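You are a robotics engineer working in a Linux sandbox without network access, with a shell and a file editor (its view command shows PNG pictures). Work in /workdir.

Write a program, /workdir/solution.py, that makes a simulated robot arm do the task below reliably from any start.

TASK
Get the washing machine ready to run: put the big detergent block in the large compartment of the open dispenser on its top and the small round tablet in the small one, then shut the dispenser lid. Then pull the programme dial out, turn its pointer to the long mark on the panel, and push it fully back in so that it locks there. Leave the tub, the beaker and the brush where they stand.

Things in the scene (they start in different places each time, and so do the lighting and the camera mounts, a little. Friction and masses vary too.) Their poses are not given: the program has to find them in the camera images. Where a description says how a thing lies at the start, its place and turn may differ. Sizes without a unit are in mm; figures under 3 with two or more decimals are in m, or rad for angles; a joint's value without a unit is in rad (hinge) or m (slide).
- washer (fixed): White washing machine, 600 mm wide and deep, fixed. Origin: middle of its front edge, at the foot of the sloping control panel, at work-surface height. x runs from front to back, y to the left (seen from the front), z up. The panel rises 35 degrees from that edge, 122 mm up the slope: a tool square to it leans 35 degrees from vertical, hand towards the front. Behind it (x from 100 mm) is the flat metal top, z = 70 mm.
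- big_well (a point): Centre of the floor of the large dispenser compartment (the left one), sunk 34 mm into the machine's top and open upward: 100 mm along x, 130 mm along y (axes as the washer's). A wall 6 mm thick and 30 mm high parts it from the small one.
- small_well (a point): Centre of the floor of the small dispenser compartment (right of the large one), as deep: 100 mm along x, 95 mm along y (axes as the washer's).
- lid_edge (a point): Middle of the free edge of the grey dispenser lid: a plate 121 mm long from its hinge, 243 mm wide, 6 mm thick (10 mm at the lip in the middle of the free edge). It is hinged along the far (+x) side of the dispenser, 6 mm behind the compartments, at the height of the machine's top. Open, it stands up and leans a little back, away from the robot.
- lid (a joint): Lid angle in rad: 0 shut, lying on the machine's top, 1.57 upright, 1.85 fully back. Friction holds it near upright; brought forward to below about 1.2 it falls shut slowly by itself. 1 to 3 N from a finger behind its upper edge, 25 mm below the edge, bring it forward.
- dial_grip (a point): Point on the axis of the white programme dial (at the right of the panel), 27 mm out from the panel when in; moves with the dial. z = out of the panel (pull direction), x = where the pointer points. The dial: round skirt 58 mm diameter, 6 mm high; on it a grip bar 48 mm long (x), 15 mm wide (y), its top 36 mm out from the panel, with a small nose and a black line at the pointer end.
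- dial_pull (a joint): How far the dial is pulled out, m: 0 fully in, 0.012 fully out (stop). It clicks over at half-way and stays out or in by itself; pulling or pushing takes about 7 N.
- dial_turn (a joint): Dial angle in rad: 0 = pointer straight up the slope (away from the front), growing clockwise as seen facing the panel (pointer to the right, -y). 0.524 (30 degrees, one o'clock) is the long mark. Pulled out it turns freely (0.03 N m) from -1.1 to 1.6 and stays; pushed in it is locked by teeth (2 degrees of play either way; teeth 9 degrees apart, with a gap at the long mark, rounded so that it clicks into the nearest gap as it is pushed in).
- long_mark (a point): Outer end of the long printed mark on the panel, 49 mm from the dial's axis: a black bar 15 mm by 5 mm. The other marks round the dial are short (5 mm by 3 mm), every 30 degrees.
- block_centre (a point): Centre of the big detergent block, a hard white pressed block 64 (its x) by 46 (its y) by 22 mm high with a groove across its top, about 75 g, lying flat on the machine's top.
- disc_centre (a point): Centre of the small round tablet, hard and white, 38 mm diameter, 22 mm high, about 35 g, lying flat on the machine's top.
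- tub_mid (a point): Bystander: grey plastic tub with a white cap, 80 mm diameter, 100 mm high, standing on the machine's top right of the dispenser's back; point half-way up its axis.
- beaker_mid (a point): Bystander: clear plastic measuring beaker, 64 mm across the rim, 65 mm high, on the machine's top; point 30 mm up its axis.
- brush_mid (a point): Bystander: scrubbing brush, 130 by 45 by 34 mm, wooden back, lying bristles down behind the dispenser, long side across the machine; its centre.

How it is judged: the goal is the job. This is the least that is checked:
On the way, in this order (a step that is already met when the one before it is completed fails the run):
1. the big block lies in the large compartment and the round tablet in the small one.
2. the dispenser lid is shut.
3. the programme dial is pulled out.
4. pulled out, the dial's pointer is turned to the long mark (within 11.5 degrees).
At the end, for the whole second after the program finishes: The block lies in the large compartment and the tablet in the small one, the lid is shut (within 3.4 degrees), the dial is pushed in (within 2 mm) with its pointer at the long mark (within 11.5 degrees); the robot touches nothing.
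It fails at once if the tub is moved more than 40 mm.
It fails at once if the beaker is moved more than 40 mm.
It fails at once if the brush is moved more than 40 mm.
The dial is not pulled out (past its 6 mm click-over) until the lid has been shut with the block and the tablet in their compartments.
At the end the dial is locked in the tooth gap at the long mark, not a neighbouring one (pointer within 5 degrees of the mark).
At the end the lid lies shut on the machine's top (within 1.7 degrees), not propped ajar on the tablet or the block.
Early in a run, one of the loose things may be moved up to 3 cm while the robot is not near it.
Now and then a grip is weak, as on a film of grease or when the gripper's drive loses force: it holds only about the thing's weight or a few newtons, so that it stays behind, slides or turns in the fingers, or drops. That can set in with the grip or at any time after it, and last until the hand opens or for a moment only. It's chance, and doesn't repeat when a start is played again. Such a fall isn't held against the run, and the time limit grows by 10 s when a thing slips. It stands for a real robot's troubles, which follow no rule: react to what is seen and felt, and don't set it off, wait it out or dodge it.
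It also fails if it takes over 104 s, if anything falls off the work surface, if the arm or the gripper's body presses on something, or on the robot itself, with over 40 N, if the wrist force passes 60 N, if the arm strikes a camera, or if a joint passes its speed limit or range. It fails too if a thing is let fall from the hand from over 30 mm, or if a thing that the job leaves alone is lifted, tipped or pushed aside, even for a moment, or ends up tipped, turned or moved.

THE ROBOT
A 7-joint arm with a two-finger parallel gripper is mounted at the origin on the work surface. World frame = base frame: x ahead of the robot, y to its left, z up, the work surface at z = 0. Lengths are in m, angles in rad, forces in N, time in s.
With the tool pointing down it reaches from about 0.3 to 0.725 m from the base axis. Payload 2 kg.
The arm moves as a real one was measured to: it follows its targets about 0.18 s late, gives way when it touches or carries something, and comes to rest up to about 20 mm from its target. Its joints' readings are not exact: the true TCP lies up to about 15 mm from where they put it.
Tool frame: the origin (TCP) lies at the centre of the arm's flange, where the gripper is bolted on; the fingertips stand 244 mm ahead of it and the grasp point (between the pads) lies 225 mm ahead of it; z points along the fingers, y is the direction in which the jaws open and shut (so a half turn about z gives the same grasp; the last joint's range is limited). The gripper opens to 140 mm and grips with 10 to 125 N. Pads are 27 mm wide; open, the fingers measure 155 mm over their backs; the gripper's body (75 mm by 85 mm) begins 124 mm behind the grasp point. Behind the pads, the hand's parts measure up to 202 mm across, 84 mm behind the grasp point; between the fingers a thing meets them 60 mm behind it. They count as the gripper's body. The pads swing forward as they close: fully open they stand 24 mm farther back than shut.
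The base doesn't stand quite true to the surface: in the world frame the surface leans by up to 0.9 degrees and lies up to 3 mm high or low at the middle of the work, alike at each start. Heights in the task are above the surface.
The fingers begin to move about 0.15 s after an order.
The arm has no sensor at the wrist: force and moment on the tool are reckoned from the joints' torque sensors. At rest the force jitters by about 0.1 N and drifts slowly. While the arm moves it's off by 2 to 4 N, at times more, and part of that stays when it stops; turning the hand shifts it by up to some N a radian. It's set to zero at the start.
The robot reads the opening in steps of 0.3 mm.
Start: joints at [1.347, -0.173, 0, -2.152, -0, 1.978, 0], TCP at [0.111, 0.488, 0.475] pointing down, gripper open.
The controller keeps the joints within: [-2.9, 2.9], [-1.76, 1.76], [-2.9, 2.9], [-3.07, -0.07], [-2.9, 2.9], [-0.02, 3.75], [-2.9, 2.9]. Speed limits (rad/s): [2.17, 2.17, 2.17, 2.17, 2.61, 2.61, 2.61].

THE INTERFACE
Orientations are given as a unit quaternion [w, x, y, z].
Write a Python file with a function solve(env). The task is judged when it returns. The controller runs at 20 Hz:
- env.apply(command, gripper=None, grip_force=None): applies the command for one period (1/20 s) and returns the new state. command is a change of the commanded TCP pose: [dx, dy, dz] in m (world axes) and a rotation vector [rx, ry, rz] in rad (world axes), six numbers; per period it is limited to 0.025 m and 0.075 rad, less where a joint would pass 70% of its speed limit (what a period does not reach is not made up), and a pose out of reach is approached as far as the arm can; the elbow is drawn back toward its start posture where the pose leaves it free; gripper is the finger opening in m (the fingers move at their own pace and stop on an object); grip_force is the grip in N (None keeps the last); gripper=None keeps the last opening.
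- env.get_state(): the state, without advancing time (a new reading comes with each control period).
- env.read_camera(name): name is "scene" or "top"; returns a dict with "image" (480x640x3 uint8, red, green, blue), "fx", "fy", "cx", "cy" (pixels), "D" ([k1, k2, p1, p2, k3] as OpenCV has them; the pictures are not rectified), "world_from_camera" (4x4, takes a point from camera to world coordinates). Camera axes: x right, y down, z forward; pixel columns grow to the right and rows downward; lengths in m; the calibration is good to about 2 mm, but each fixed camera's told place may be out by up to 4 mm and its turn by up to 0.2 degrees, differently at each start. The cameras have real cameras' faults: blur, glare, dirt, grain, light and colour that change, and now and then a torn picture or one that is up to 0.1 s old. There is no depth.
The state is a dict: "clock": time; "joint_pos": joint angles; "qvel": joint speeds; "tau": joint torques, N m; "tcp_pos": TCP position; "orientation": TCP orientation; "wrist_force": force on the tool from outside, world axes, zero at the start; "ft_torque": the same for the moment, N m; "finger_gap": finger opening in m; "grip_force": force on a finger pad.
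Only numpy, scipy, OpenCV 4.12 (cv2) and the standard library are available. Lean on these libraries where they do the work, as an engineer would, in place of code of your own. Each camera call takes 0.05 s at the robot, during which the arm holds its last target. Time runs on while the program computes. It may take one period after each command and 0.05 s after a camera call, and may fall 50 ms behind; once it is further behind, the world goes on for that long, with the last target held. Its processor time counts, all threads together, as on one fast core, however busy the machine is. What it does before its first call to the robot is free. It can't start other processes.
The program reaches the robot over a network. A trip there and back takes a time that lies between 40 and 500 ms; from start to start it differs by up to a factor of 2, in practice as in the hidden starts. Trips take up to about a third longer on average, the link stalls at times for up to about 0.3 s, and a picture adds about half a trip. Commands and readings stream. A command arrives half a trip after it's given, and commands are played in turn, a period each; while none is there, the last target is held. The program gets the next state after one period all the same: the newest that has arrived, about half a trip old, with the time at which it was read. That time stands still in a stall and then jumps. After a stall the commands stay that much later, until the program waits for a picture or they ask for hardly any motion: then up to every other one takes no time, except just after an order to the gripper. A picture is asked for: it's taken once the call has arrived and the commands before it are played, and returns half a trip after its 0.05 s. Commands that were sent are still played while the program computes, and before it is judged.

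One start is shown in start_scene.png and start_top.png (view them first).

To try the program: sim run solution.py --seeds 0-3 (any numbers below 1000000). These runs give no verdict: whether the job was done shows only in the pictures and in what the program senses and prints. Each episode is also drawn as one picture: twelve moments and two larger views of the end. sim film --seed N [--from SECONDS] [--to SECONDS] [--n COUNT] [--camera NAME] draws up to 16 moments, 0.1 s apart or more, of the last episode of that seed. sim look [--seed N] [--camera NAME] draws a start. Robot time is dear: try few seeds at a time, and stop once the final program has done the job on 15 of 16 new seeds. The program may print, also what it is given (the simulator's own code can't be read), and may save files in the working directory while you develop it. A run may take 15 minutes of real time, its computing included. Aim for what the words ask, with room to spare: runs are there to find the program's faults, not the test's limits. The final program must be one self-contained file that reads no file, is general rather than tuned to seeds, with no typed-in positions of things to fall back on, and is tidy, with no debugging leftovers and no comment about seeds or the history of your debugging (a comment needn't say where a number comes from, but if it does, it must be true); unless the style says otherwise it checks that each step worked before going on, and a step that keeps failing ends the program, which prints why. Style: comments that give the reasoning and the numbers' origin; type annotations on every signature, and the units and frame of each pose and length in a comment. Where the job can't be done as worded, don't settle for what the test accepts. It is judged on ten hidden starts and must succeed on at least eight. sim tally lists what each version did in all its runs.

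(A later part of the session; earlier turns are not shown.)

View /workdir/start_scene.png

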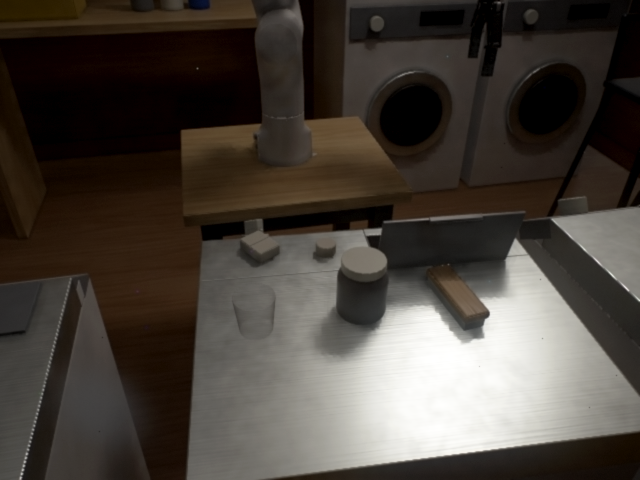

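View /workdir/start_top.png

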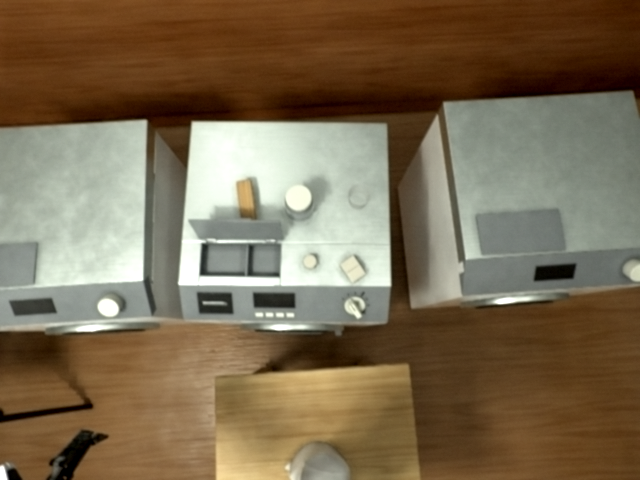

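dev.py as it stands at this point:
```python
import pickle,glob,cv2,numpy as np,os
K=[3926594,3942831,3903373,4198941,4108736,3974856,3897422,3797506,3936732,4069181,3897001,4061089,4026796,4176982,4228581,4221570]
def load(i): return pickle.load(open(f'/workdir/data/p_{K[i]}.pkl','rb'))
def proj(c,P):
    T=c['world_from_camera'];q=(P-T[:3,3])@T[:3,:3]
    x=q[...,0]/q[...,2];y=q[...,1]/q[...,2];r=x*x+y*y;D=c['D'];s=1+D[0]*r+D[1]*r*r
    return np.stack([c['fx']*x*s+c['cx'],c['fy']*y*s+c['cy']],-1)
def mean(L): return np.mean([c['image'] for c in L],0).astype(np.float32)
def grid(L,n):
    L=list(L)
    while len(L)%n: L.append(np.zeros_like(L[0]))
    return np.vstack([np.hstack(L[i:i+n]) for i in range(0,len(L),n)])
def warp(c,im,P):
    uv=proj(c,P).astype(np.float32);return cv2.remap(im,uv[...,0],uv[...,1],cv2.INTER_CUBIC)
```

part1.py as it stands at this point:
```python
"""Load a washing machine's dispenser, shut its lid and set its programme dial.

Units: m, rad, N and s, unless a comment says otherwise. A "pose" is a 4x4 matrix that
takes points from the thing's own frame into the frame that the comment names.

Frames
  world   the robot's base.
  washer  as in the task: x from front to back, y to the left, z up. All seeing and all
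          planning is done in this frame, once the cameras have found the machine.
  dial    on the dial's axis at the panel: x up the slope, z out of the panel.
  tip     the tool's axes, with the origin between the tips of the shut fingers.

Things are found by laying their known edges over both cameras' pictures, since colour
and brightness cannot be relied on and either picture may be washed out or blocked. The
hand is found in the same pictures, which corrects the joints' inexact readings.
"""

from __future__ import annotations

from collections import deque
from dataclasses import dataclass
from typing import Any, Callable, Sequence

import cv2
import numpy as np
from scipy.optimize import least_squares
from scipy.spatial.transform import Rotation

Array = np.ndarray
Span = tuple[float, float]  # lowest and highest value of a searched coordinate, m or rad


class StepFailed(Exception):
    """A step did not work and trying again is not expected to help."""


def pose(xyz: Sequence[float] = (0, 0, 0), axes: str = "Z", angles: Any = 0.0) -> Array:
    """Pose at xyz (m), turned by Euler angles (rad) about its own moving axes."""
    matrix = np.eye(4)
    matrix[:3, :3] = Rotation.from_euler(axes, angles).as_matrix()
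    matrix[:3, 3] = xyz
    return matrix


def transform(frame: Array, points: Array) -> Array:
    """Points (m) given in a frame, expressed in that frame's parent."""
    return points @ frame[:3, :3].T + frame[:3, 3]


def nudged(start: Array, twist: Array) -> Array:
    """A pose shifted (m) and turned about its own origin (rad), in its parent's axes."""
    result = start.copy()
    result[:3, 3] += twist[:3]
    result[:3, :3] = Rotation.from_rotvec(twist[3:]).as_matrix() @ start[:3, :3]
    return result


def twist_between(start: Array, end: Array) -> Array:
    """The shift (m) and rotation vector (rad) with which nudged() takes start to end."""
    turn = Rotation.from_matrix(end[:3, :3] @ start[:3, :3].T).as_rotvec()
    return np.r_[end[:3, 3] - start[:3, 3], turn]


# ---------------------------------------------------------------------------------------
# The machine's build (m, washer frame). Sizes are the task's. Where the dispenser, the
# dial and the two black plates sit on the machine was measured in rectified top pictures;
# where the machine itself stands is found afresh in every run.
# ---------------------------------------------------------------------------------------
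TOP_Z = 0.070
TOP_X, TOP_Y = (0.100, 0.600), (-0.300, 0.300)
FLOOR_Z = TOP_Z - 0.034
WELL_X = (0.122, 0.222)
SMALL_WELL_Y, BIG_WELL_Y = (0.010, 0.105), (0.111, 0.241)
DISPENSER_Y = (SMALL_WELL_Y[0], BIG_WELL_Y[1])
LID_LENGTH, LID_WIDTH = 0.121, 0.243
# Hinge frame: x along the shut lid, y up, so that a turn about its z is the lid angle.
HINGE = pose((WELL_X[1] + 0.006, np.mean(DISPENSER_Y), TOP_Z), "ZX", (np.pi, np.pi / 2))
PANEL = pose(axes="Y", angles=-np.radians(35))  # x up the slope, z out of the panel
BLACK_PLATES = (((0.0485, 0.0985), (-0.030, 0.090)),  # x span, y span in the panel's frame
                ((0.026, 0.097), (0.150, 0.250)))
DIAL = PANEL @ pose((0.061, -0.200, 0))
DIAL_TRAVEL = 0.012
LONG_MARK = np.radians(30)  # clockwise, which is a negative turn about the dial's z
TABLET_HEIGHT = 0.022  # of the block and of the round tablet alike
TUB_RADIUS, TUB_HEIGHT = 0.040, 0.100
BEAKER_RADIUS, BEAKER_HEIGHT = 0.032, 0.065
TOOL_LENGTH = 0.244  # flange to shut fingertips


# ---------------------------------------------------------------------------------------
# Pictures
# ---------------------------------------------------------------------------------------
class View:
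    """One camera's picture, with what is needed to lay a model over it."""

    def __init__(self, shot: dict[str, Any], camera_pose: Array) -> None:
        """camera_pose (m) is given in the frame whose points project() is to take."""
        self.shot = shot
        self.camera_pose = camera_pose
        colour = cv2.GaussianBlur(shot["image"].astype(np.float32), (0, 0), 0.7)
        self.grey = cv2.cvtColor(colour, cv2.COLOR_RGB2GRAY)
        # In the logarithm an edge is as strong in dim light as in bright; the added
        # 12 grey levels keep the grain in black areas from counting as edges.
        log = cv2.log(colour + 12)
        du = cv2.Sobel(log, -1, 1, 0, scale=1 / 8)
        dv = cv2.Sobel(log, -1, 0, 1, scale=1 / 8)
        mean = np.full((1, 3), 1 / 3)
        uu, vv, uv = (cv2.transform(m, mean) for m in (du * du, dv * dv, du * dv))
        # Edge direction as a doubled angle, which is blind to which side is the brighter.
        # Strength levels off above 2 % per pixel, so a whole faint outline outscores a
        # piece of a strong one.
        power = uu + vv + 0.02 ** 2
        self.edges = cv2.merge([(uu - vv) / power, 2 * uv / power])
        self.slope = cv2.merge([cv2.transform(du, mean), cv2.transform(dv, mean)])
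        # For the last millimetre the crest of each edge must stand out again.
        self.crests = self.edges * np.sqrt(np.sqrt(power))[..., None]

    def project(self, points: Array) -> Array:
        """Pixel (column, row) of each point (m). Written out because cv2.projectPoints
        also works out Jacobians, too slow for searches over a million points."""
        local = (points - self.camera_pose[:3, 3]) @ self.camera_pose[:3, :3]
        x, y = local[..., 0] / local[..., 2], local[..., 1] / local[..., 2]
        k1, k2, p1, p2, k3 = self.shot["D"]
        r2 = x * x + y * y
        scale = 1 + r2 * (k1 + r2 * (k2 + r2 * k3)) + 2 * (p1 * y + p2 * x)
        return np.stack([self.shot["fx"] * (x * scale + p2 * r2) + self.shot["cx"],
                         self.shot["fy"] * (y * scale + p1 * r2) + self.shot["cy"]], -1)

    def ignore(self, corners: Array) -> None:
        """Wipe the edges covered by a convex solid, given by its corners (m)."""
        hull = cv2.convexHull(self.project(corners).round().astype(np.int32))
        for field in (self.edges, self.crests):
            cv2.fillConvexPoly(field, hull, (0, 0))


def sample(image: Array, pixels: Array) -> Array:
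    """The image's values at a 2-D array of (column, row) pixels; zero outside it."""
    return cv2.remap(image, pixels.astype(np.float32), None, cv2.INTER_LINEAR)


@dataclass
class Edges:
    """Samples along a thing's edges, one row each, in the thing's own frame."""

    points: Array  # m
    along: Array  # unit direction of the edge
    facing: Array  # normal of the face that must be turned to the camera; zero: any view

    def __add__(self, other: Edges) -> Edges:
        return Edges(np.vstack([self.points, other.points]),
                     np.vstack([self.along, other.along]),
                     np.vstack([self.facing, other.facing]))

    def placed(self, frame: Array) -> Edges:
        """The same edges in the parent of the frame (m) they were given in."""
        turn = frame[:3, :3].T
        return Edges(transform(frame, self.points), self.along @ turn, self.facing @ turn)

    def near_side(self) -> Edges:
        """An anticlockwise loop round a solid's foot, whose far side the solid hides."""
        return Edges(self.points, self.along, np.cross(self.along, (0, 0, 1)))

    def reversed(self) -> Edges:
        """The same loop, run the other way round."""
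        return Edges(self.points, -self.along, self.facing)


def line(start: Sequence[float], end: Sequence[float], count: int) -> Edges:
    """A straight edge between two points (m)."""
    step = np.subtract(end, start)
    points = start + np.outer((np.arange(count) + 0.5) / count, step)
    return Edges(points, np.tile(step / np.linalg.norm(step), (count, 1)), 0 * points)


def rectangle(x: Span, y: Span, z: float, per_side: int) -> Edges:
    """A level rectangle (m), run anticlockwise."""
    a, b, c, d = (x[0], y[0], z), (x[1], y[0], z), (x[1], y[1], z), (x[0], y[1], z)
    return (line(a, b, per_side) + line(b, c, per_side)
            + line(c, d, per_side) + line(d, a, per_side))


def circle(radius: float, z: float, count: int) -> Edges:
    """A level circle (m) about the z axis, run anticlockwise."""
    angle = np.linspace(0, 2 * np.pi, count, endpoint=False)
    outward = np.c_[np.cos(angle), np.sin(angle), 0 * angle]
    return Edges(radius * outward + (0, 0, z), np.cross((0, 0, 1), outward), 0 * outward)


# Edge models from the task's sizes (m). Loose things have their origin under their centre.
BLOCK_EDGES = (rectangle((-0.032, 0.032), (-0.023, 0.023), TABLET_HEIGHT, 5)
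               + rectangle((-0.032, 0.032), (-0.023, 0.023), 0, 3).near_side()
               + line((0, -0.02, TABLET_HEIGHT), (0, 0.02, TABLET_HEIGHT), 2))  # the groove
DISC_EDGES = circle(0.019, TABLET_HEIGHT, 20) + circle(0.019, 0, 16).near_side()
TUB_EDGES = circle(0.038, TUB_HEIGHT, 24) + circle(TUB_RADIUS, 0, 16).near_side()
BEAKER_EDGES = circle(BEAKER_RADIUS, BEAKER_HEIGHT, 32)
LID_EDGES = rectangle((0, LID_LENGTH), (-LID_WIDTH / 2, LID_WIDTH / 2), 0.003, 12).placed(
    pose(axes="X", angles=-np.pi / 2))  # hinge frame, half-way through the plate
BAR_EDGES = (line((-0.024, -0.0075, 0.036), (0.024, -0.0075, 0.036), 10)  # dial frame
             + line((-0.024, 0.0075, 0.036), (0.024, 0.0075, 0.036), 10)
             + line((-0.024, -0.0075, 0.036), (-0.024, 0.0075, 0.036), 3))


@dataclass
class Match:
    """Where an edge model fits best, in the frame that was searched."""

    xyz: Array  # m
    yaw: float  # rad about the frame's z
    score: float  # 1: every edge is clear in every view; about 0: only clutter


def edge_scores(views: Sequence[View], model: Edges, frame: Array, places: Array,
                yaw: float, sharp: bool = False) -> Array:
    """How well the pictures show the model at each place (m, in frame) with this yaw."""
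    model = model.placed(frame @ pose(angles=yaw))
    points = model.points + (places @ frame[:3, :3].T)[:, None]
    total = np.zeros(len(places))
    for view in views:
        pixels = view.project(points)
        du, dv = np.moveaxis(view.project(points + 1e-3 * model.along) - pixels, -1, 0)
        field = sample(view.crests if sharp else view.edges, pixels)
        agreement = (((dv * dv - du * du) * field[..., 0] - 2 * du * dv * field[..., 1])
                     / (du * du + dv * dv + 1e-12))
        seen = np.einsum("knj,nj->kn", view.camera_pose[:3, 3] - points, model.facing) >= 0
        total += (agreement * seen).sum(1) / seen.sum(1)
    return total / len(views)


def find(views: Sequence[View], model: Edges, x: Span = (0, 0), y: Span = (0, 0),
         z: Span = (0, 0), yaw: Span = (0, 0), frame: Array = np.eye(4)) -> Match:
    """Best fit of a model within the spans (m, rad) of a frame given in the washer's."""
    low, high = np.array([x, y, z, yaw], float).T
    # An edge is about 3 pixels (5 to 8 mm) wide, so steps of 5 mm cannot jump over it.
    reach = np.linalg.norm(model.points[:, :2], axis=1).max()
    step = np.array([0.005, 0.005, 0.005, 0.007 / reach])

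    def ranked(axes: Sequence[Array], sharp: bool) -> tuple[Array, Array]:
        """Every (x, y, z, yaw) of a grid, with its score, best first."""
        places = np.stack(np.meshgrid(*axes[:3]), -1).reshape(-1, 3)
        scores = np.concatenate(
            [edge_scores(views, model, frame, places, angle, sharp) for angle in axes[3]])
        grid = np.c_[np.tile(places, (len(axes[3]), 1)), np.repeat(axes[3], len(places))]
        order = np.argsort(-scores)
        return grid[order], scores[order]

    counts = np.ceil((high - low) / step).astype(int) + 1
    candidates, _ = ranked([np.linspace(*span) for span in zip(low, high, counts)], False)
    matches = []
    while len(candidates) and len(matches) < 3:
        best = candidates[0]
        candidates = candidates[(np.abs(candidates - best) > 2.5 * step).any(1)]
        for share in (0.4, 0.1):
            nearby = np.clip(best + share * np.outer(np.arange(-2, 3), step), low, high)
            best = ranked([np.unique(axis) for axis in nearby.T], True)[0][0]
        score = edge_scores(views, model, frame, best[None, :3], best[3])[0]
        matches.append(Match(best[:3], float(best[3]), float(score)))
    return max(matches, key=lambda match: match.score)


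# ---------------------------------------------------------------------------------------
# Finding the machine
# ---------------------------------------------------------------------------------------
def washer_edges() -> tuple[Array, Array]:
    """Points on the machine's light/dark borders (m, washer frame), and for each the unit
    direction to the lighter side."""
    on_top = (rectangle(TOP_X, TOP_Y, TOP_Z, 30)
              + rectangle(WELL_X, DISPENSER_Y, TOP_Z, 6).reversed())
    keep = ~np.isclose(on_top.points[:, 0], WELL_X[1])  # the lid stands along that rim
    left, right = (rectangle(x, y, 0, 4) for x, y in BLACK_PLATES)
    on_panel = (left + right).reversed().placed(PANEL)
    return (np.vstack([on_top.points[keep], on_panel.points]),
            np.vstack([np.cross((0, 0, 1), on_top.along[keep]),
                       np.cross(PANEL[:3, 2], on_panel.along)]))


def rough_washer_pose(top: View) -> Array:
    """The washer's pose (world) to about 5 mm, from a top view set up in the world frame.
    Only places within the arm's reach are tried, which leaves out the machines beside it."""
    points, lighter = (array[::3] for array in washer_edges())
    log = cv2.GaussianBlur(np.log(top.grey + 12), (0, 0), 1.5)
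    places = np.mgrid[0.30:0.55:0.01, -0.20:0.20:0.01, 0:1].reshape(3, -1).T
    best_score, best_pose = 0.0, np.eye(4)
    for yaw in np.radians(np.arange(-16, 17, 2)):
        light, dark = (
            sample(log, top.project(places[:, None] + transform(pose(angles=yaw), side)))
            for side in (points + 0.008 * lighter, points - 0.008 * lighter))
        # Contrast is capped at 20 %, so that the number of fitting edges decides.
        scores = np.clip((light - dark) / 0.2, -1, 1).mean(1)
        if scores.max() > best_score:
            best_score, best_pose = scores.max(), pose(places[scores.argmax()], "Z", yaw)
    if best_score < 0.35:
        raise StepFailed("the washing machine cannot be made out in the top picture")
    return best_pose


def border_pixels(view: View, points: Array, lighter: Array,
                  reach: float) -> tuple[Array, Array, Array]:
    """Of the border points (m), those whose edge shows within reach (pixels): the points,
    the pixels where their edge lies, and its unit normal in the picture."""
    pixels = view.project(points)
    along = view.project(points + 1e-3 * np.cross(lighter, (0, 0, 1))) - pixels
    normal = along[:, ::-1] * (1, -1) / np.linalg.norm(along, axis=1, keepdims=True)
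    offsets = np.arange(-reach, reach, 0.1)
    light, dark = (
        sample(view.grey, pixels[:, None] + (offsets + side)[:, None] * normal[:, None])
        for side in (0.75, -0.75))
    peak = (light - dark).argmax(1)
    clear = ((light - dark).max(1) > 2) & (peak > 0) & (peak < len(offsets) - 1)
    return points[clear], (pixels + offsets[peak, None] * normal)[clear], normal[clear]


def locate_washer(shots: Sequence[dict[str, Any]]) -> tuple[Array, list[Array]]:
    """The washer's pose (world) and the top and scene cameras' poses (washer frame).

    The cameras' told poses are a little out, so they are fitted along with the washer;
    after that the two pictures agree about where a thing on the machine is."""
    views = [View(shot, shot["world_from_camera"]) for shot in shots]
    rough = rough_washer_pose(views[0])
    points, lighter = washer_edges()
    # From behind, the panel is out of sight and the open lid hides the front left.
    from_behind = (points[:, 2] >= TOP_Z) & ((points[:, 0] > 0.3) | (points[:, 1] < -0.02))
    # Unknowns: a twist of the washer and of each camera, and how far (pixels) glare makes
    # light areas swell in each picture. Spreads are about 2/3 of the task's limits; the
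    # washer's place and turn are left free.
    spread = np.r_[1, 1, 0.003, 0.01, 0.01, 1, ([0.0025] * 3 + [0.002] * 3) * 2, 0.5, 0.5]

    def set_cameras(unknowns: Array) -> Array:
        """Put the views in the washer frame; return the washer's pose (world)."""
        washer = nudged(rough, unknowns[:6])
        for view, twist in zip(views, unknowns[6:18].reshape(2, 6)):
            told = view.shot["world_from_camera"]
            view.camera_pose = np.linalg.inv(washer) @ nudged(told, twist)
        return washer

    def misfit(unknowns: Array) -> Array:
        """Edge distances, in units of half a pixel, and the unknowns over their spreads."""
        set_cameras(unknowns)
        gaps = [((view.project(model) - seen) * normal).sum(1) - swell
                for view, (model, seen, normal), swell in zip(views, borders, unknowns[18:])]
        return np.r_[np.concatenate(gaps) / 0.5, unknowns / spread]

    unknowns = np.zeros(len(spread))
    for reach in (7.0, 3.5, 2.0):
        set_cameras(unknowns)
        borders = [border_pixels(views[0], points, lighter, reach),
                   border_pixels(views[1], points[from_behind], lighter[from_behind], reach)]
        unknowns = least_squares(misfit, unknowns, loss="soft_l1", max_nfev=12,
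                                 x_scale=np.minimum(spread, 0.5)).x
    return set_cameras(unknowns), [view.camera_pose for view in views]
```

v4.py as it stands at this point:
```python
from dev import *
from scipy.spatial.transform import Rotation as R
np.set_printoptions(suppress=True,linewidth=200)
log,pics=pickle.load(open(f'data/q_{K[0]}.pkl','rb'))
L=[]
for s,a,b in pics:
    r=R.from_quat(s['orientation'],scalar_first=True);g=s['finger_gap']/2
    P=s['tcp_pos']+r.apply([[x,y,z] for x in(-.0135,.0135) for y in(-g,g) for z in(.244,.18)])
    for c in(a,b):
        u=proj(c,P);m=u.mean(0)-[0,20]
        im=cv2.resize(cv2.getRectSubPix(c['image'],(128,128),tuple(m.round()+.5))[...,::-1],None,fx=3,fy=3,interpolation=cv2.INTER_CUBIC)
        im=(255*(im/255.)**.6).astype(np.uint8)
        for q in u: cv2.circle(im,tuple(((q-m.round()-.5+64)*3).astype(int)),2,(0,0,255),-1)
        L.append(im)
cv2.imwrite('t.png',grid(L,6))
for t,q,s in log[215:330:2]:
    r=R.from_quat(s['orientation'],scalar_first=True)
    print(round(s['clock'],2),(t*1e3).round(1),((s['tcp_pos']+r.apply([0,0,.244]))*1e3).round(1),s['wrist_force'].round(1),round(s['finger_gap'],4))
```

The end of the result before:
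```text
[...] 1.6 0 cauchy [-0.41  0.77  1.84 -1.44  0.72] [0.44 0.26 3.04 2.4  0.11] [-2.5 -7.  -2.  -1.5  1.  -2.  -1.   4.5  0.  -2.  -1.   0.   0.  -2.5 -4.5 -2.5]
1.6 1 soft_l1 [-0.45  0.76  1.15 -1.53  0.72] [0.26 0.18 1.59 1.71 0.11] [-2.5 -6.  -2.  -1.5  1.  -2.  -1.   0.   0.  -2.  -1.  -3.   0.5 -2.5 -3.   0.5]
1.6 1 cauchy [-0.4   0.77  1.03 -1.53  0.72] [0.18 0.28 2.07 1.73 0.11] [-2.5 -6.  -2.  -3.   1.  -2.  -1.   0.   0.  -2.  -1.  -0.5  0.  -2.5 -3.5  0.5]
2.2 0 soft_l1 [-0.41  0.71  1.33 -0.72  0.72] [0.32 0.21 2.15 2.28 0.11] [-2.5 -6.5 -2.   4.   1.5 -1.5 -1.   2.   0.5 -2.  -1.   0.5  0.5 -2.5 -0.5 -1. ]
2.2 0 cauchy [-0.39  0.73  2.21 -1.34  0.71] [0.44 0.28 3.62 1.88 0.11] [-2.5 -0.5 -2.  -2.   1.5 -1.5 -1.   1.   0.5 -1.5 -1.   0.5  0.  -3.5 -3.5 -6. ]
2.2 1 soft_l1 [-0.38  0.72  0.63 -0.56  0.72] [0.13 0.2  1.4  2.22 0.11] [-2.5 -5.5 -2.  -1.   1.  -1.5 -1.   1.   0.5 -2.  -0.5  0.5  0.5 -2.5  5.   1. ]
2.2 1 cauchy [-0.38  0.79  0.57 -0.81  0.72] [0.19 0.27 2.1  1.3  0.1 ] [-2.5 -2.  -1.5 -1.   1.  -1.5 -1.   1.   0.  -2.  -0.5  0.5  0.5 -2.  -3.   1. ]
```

```bash
cd /workdir; export OMP_NUM_THREADS=1 OPENBLAS_NUM_THREADS=1; python3 - <<'E'
s=open('part1.py').read()
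def rep(a,b):
    global s
    assert s.count(a)==1,a
    s=s.replace(a,b)
rep('''reach: float) -> tuple[Array, Array, Array]:''','''reach: float) -> tuple[Array, Array, Array, Array]:''')
rep('''the pixels where their edge lies, and its unit normal in the picture."""''','''the pixels where their edge lies, its unit normal in the picture, and how washed out
    its light side is (0 to 1)."""''')
rep('peak = (light - dark).argmax(1)','''# Blur spreads light evenly to both sides only once the usual gamma of 2.2 is undone.
    peak = (light ** 2.2 - dark ** 2.2).argmax(1)''')
rep('''    return points[clear], (pixels + offsets[peak, None] * normal)[clear], normal[clear]''','''    seen = pixels + offsets[peak, None] * normal
    glare = np.interp(sample(view.grey, (seen + 2.5 * normal)[None])[0], (215, 255), (0, 1))
    return points[clear], seen[clear], normal[clear], glare[clear]''')
rep('''how far (pixels) glare makes
    # light areas swell in each picture. Spreads are about 2/3 of the task's limits; the
    # washer's place and turn are left free.
    spread = np.r_[1, 1, 0.003, 0.01, 0.01, 1, ([0.0025] * 3 + [0.002] * 3) * 2, 0.5, 0.5]''','''how far (pixels) light and
    # washed-out areas swell in each picture. The twists' spreads are about 2/3 of the
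    # task's limits; the washer's place and turn are left free.
    spread = np.r_[1, 1, 0.002, 0.01, 0.01, 1, ([0.0025] * 3 + [0.002] * 3) * 2, [0.3, 1] * 2]''')
rep('''        gaps = [((view.project(model) - seen) * normal).sum(1) - swell
                for view, (model, seen, normal), swell in zip(views, borders, unknowns[18:])]
        return np.r_[np.concatenate(gaps) / 0.5, unknowns / spread]''','''        terms = [unknowns / spread]
        for view, border, swell in zip(views, borders, unknowns[18:].reshape(2, 2)):
            model, seen, normal, glare = border
            gap = ((view.project(model) - seen) * normal).sum(1) - swell[0] - swell[1] * glare
            # Washed-out edges count half; arcsinh keeps wrong edges from pulling hard.
            terms.append(np.arcsinh(gap / (0.5 + 0.5 * glare)))
        return np.concatenate(terms)''')
rep('''loss="soft_l1", max_nfev=12,
                                 x_scale''','max_nfev=12,\n                                 x_scale')
rep('circle(0.038, TUB_HEIGHT, 24)','circle(0.035, TUB_HEIGHT, 24)')
a=s.index('BAR_EDGES = (');b=s.index('@dataclass\nclass Match')
s=s[:a]+'''DIAL_EDGES = (circle(0.029, 0.006, 20)  # dial frame: skirt, top of the bar, its corners
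              + line((-0.024, -0.0075, 0.036), (0.024, -0.0075, 0.036), 10)
              + line((-0.024, 0.0075, 0.036), (0.024, 0.0075, 0.036), 10)
              + line((-0.024, -0.0075, 0.036), (-0.024, 0.0075, 0.036), 3)
              + corner(0.024, 0.0075, (0.01, 0.036)) + corner(0.024, -0.0075, (0.01, 0.036))
              + corner(-0.024, 0.0075, (0.01, 0.036)) + corner(-0.024, -0.0075, (0.01, 0.036)))


'''+s[b:]
rep('''# Edge models from''','''def corner(x: float, y: float, z: Span) -> Edges:
    """An upright edge (m) of a box round the z axis; half its samples go with each face."""
    edge = line((x, y, z[0]), (x, y, z[1]), 8)
    return Edges(edge.points, edge.along, np.tile([[x, 0, 0], [0, y, 0]], (4, 1)))


# Edge models from''')
open('part1.py','w').write(s)
E
cat > part2.py <<'E'
# ---------------------------------------------------------------------------------------
# Finding the hand
# ---------------------------------------------------------------------------------------
def finger_swing(gap: float) -> float:
    """Angle (rad) of the fingers' 100 mm links from the tool's axis at an opening (m)."""
    return float(np.arcsin((gap / 2 - 0.005) / 0.1))


def tip_setback(gap: float) -> float:
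    """How far (m) the fingertips stand back at an opening (m): the task's 24 mm at 140."""
    return 0.1 * (1 - np.cos(finger_swing(gap)))


def hand_parts(gap: float) -> list[Array]:
    """Corners (m, tip frame) of convex pieces that make up the hand at an opening (m).
    Outlines are written as (y, z) from the flange, as measured in scene pictures."""

    def slab(outline: Any, half_width: float) -> Array:
        """An outline (m) given a thickness along x."""
        return np.array([(x, y, z) for y, z in outline for x in (-half_width, half_width)])

    def link(start: Array, end: Array, half_width: float) -> Array:
        """A bar 10 mm thick with round ends at two pivots (m)."""
        boss = circle(0.005, 0, 8).points[:, :2]
        return slab(np.vstack([start + boss, end + boss]), half_width)

    swing = finger_swing(gap)
    root = np.array([0.0127, 0.0668])
    knuckle = root + 0.1 * np.array([np.sin(swing), np.cos(swing)])
    heel = knuckle + (0.018, -0.0065)
    elbow = (0.0306, 0.0603) + 0.0326 * np.array([np.sin(swing + 0.94), np.cos(swing + 0.94)])
    face, end = gap / 2, TOOL_LENGTH - tip_setback(gap)
    pad = [(y, z) for y in (face, face + 0.0075) for z in (end - 0.065, end)]
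    backing = [(y, z) for y in (face + 0.003, face + 0.012) for z in (knuckle[1], end - 0.038)]
    finger = [slab(pad, 0.0135), slab(backing, 0.008), link(root, knuckle, 0.017),
              link(knuckle, heel, 0.008), link(elbow, heel, 0.0135)]
    body = [(circle(0.0375, 0, 16) + circle(0.0375, 0.06, 16)).points,
            slab([(-0.041, 0.06), (0.041, 0.06), (-0.02, 0.094), (0.02, 0.094)], 0.02)]
    parts = finger + [part * (1, -1, 1) for part in finger] + body
    return [part - (0, 0, TOOL_LENGTH) for part in parts]


def hand_shift(view: View, tip: Array, gap: float) -> tuple[Array, float]:
    """How far (pixels) the hand is seen from where the tip pose (washer frame) and the
    opening (m) put it, and the share of its dark outline that shows there."""
    reach, fine = 16, 4  # pixels searched (over 25 mm); drawn this many times finer
    outlines = [view.project(transform(tip, part)) for part in hand_parts(gap)]
    first = np.floor(np.vstack(outlines).min(0)) - 4
    size = (np.ceil(np.vstack(outlines).max(0)) + 4 - first).astype(int)
    hulls = [cv2.convexHull(((outline - first + 0.5) * fine).astype(np.int32))
             for outline in outlines]

    def drawn(pieces: Sequence[Array]) -> Array:
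        """The share of each pixel that the pieces cover, blurred like a picture."""
        canvas = np.zeros(size[::-1] * fine, np.float32)
        for hull in pieces:
            cv2.fillConvexPoly(canvas, hull, 1)
        return cv2.GaussianBlur(cv2.resize(canvas, size, interpolation=cv2.INTER_AREA),
                                (0, 0), 0.8)

    template = -np.dstack(np.gradient(drawn(hulls))[::-1])
    # The round part of the body is left out: the wrist covers it from many sides.
    template[cv2.dilate(drawn(hulls[-2:-1]), np.ones((5, 5))) > 0.1] = 0
    slope = view.slope / np.hypot(np.linalg.norm(view.slope, axis=2, keepdims=True), 0.08)
    window = cv2.warpAffine(slope, np.c_[np.eye(2), reach - first], size + 2 * reach)
    scores = cv2.matchTemplate(window, template, cv2.TM_CCORR)
    scores = cv2.resize(scores, None, fx=7, fy=7, interpolation=cv2.INTER_LANCZOS4)
    _, best, _, place = cv2.minMaxLoc(scores)
    return (np.array(place) - 3) / 7 - reach, best / np.linalg.norm(template, axis=2).sum()


# ---------------------------------------------------------------------------------------
# Moving the arm
# ---------------------------------------------------------------------------------------
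PERIOD = 0.05
LAG_PERIODS = 9  # from giving a command to reading its effect: measured at about 0.45 s
START_JOINTS = (1.347, -0.173, 0, -2.152, 0, 1.978, 0)
# Modified Denavit-Hartenberg rows (a in m, d in m, alpha in quarter turns) of a Franka
# Panda; with them the joint readings give the TCP pose that the robot reports.
LINKS = ((0, 0.333, 0), (0, 0, -1), (0, 0.316, 1), (0.0825, 0, 1),
         (-0.0825, 0.384, -1), (0, 0, 1), (0.088, 0.107, 1))
FLANGE_TO_TIP = pose((0, 0, TOOL_LENGTH))


def joint_frames(joints: Sequence[float]) -> Array:
    """Poses (world) of the seven joints, each turning about its z; the last is the TCP."""
    frames = [np.eye(4)]
    for (a, d, alpha), angle in zip(LINKS, joints):
        frames.append(frames[-1] @ pose((a, 0, 0), "X", alpha * np.pi / 2)
                      @ pose((0, 0, d), "Z", angle))
    return np.array(frames[1:])


class Arm:
    """Moves the fingertips in the washer frame, making up for two separate errors: the
    readings are off (learnt from pictures), and the arm stops short of its commands (seen
    in the readings)."""

    def __init__(self, env: Any, washer: Array) -> None:
        """washer: the machine's pose in the world (m)."""
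        self.env = env
        self.washer = washer
        self.from_world = np.linalg.inv(washer)
        self.commanded = joint_frames(START_JOINTS)[-1]  # TCP pose, world
        self.target = self.from_world @ self.commanded @ FLANGE_TO_TIP  # tip, washer frame
        self.trim = np.zeros(6)  # twist (m, rad) added to the target to make the command
        # Kalman filter over seven joint offsets (rad) and a shift of the cameras' frame (m).
        # 0.007 rad a joint gives tip errors of the size that the task names.
        self.offsets = np.zeros(10)
        self.covariance = np.diag([0.007] * 7 + [0.003] * 3) ** 2
        self.forces: deque[Array] = deque(maxlen=3)
        self.take(env.get_state())

    def take(self, state: dict[str, Any]) -> None:
        """Work out the tip pose and the force on it (both washer frame) from a reading."""
        self.state = state
        self.gap = float(state["finger_gap"])
        frames = self.from_world @ joint_frames(state["joint_pos"])
        read = frames[-1] @ FLANGE_TO_TIP
        axes = frames[:, :3, 2]
        jacobian = np.c_[np.cross(axes, read[:3, 3] - frames[:, :3, 3]), axes].T
        self.offsets_to_twist = np.c_[jacobian, np.eye(6, 3)]
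        self.tip = nudged(read, self.offsets_to_twist @ self.offsets)
        self.forces.append(self.from_world[:3, :3] @ state["wrist_force"])
        self.force = np.median(self.forces, axis=0)  # single readings jump by 2 N in motion

    def learn_from(self, views: Sequence[View]) -> int:
        """Correct the readings from pictures of the resting hand; returns how many of the
        pictures showed it."""
        before, used = self.tip, 0
        self.covariance[7:, 7:] += 0.001 ** 2 * np.eye(3)  # for what offsets don't explain
        for view in views:
            shift, score = hand_shift(view, self.tip, self.gap)
            lever = -0.07 * self.tip[:3, 2]  # tip to the middle of the matched outline
            middle = self.tip[:3, 3] + lever
            to_pixels = (view.project(middle + 1e-3 * np.eye(3)) - view.project(middle)).T / 1e-3
            model = to_pixels @ (self.offsets_to_twist[:3]
                                 + np.cross(self.offsets_to_twist[3:].T, lever).T)
            precision = np.linalg.inv(model @ self.covariance @ model.T + 0.6 ** 2 * np.eye(2))
            if score < 0.2 or shift @ precision @ shift > 4.5 ** 2:
                continue  # too faint, or too far from what is known, to be the hand
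            gain = self.covariance @ model.T @ precision
            self.offsets += gain @ shift
            self.covariance -= gain @ model @ self.covariance
            self.take(self.state)
            used += 1
        # The hand has not moved, only what is known of it: keep the command as it is.
        change = twist_between(before, self.tip)
        self.target = nudged(self.target, change)
        self.trim -= change
        return used

    def step(self, gap: float | None = None, grip: float | None = None) -> bool:
        """Command the target for one period, with a finger opening (m) and grip (N) if
        given; returns whether a fresh reading came back."""
        flange = self.washer @ nudged(self.target, self.trim) @ np.linalg.inv(FLANGE_TO_TIP)
        command = twist_between(self.commanded, flange)
        # Within the controller's limits, nothing is cut off and self.commanded stays true.
        command /= max(1, np.linalg.norm(command[:3]) / 0.024, np.linalg.norm(command[3:]) / 0.07)
        self.commanded = nudged(self.commanded, command)
        state = self.env.apply(command, gripper=gap, grip_force=grip)
        fresh = state["clock"] > self.state["clock"]
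        if fresh:
            self.take(state)
        return fresh

    def move(self, goal: Array, speed: float = 0.22,
             until: Callable[[], bool] | None = None) -> bool:
        """Glide the target to a tip pose (washer frame) at a mean speed (m/s), without
        waiting for the arm; returns whether `until` cut the move short."""
        start = self.target
        twist = twist_between(start, goal)
        flange_way = twist[:3] - TOOL_LENGTH * (goal[:3, 2] - start[:3, 2])
        duration = max(np.linalg.norm(twist[:3]) / speed, np.linalg.norm(flange_way) / 0.26,
                       np.linalg.norm(twist[3:]) / 0.7, 0.3)
        for phase in np.linspace(0, np.pi, int(duration / PERIOD) + 2)[1:]:
            self.target = nudged(start, twist * (1 - np.cos(phase)) / 2)
            self.step()
            if until is not None and until():
                return True
        return False

    def rest(self) -> None:
        """Wait until the arm has caught up with its commands (2 s at most)."""
        readings = 0
        for _ in range(40):
            readings += self.step()
            if readings >= LAG_PERIODS and np.abs(self.state["qvel"]).max() < 0.02:
                return

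    def settle(self, tolerance: float = 0.002, turn_tolerance: float = 0.02) -> None:
        """Trim the command until the free hand is on its target (m, rad); 2.5 s at most."""
        self.rest()
        for _ in range(50):
            error = twist_between(self.tip, self.target)
            if (np.linalg.norm(error[:3]) < tolerance
                    and np.linalg.norm(error[3:]) < turn_tolerance):
                return
            if self.step():
                # A gain of 0.7 per lag is about the most that doesn't overshoot much.
                self.trim += 0.7 / LAG_PERIODS * error.clip(-TRIM_LIMIT, TRIM_LIMIT)

    def feel(self, goal: Array, limit: float, speed: float = 0.035) -> bool:
        """Move towards a tip pose (washer frame) at a speed (m/s), but stop once something
        resists with `limit` (N) and ease off it; returns whether that happened."""
        way = goal[:3, 3] - self.target[:3, 3]
        way /= np.linalg.norm(way)
        free = self.force

        def resisted() -> bool:
            return bool((free - self.force) @ way > limit)

        if not self.move(goal, speed, resisted):
            self.rest()
            if not resisted():
                return False
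        self.ease(way)
        return True

    def ease(self, way: Array) -> None:
        """Take the load off along a unit direction, by making the target meet the hand."""
        slack = (self.tip[:3, 3] - self.target[:3, 3]) @ way
        self.move(shifted(self.target, slack * way))
        self.rest()

    def fingers(self, gap: float, grip: float) -> None:
        """Order an opening (m) and grip (N), and wait until the fingers stand still."""
        self.step(gap, grip)
        gaps = []
        for _ in range(50):
            if self.step():
                gaps.append(self.gap)
            if len(gaps) > LAG_PERIODS + 2 and np.ptp(gaps[-4:]) < 0.0005:
                return


E
python3 - <<'E'
s=open('/workdir/part1.py').read()
s=s.replace('''def twist_between''','''def shifted(start: Array, shift: Any) -> Array:
    """A pose moved by a vector (m) in its parent's axes."""
    return pose(shift) @ start


def twist_between''',1)
open('/workdir/part1.py','w').write(s)
s=open('/workdir/part2.py').read()
s=s.replace('''FLANGE_TO_TIP = pose((0, 0, TOOL_LENGTH))
''','''FLANGE_TO_TIP = pose((0, 0, TOOL_LENGTH))
# Largest error (m, rad) that is trimmed at full rate. A blocked arm, measured at about
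# 700 N/m, then builds up less than 20 N before the trimming is given up.
TRIM_LIMIT = np.array([0.007] * 3 + [0.04] * 3)
''')
open('/workdir/part2.py','w').write(s)
E
cat part1.py part2.py > lib.py; cat > v8.py <<'E'
from dev import *
from lib import *
np.set_printoptions(suppress=True,linewidth=200,precision=1)
A=[]
for i in range(16):
    d=load(i);sh=[dict(d[n][0],image=np.median([c['image'] for c in d[n][:3]],0)) for n in('top','scene')]
    W,C=locate_washer(sh);V=[View(s,c) for s,c in zip(sh,C)];e=(-.005,.005)
    ms=[find(v,DIAL_EDGES,e,e,z,(-1.6,1.1),DIAL) for v,z in((V,(-.004,.016)),(V[:1],(0,0)),(V[1:],e))]
    print(i,W[:3,3]*1e3,Rotation.from_matrix(W[:3,:3]).as_rotvec(degrees=True),*[f'| {m.xyz*1e3} {-np.degrees(m.yaw):.1f} {m.score:.2f}' for m in ms])
    if i==0:
        log,pics=pickle.load(open(f'data/q_{K[0]}.pkl','rb'))
        class E:
            def get_state(s): return pics[0][0]
        arm=Arm(E(),W)
        for s,a,b in pics[2:]:
            V=[View(a,C[0]),View(b,C[1])];arm.take(s)
            print('   ',[(x.round(1),round(float(y),2)) for x,y in(hand_shift(v,arm.tip,arm.gap) for v in V)],end=' ')
            print(arm.learn_from(V[::-1] if arm.tip[0,2]>.5 else V[1:]),(arm.offsets_to_twist@arm.offsets)*1e3,arm.tip[:3,3]*1e3)
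            for v in V:
                m=v.project(arm.tip[:3,3]-.06*arm.tip[:3,2]).round()-50;S=4
                im=cv2.warpAffine(v.shot['image'][...,::-1],np.array([[S,0,-S*m[0]],[0,S,-S*m[1]]]),(400,400),flags=cv2.INTER_CUBIC);im=(255*(im/255.)**.6).astype(np.uint8)
                for p in hand_parts(arm.gap): cv2.polylines(im,[cv2.convexHull(((v.project(transform(arm.tip,p))-m)*S).round().astype(np.int32))],True,(0,0,255))
                if arm.tip[0,2]>.5: A.append(im)
cv2.imwrite('t.png',grid(A,3))
E
python3 v8.py
```

View /workdir/t.png

```text
0 [422.3 -15.    3.3] [-0.3  0.8  3. ] | [ 0.5 -0.5  0. ] -41.4 0.70 | [1. 0. 0.] -42.8 0.70 | [-1.  -0.5  0. ] -40.0 0.71
    [(array([0.9, 0.1]), 0.41), (array([1.3, 3.4]), 0.69)] 2 [ 0.7  0.5 -6.2 -1.1  6.9  1.3] [148.5 -80.8 138.7]
    [(array([-2., -1.]), 0.34), (array([ 2.3, -0.4]), 0.72)] 1 [ 1.2  3.7 -5.9  4.4  5.7 -0.9] [149.6 -78.3 137.8]
    [(array([13.4,  2.9]), 0.23), (array([ 1.4, -1.9]), 0.61)] 1 [ 0.6  7.  -4.2 10.4  6.4 -2.2] [151.6 -72.7 117. ]
    [(array([ 9.1, -5.3]), 0.27), (array([-0.1, -1.3]), 0.64)] 1 [-0.4  7.1 -3.  10.9  7.2 -2.7] [147.  -71.6 100.8]
    [(array([ 5.7, 12.3]), 0.25), (array([ 0. , -1.3]), 0.55)] 1 [-1.5  7.3 -2.1 11.   8.1 -3.3] [149.  -72.3  69.2]
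    [(array([1.4, 0.1]), 0.47), (array([-2. ,  0.9]), 0.65)] 2 [-0.5  1.6 -2.6  9.4  3.6 -1.8] [  -9.5 -196.3  104.3]
    [(array([-0.6,  1.1]), 0.55), (array([-0.7,  0.7]), 0.64)] 2 [-1.7  1.8 -4.1  9.8  1.5 -2.3] [ -11.7 -191.3  108.3]
1 [430.4  66.8  -1.6] [-0.1  0.4  2.3] | [ 3.   0.  -2.5] -35.9 0.61 | [ 2.5 -1.5  0. ] -35.9 0.57 | [-2.   3.5 -3. ] -58.4 0.69
2 [397.  -53.7   3.9] [-0.3  1.   2.8] | [ 1.  -0.5 -0.5] -21.6 0.71 | [1.5 0.  0. ] -25.7 0.74 | [ 3.  -0.5 -0.5] -18.8 0.77
3 [424.8   9.    2.5] [-0.7  0.9 -4. ] | [ 1.  -1.   0.5] -25.7 0.72 | [1.5 0.  0. ] -25.7 0.72 | [ 2. -1.  0.] -21.6 0.75
4 [391.5  64.8   0.7] [-0.4  0.5  6.3] | [ 1.5 -1.  -2.5] -29.9 0.62 | [ 3. -1.  0.] -29.9 0.67 | [2. 2. 4.] -51.5 0.54
5 [421.8  26.3   1.2] [-0.3  0.8 -3.8] | [ 3.  -0.5  3. ] -8.7 0.62 | [1.  0.5 0. ] -12.8 0.69 | [ 1. -1.  3.] -8.7 0.65
6 [410.7 -11.7   1.1] [-0.5  0.4  5.2] | [-0.5 -1.5 -4. ] -10.1 0.60 | [ 2.5 -0.5  0. ] -12.8 0.68 | [-2.  -2.   3.5] -10.1 0.70
7 [412.  -35.7   2.2] [-0.4  0.8 -4.2] | [4.  0.  2.5] -38.6 0.70 | [-0.5  3.5  0. ] -61.6 0.69 | [ 4.  -0.5  2.5] -38.6 0.71
8 [420.2 -39.3   1.5] [-0.4  0.6 -2.4] | [3.5 0.  2. ] -23.0 0.58 | [ 2. -1.  0.] -19.8 0.53 | [2. 0. 2.] 11.6 0.69
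9 [403.  -37.2   1.5] [-0.3  0.8 -4.9] | [ 1.  -0.5  0. ] -33.1 0.66 | [ 1.5 -0.5  0. ] -33.1 0.57 | [-1.  -0.5  0. ] -32.6 0.75
10 [391.9  33.    0.9] [-0.1  0.6 -6.4] | [ 3.5 -0.5  3.5] -37.2 0.66 | [2.  0.5 0. ] -43.2 0.65 | [-0.5 -0.5  3.5] -37.2 0.74
11 [407.1 -31.3   0.5] [-0.3  0.8  5.5] | [5. 5. 4.] -41.8 0.40 | [ 5. -2.  0.] -33.1 0.17 | [-4.5  0.   4. ] -21.6 0.70
12 [439.1 -54.2   1.8] [-0.5  0.6  5.2] | [1. 0. 0.] -41.4 0.67 | [0.5 0.  0. ] -42.8 0.66 | [-3.5  0.   0.5] -40.0 0.67
13 [436.1  45.9   2.5] [-0.6  0.8  0. ] | [1.5 0.  0. ] -24.4 0.73 | [ 1. -1.  0.] -27.1 0.68 | [4.5 0.  0. ] -24.4 0.79
14 [427.  -15.6   3.1] [-1.2  0.9  5. ] | [-1.   2.5 -4. ] -58.9 0.64 | [1.5 2.  0. ] -51.5 0.71 | [ 5.   1.5 -5. ] -60.3 0.64
15 [420.8  45.6   0.8] [-0.4  0.7 -6.4] | [ 3. -1.  2.] -33.1 0.59 | [1. 1. 0.] -41.8 0.68 | [ 4.5 -0.5  2. ] -33.1 0.63
```

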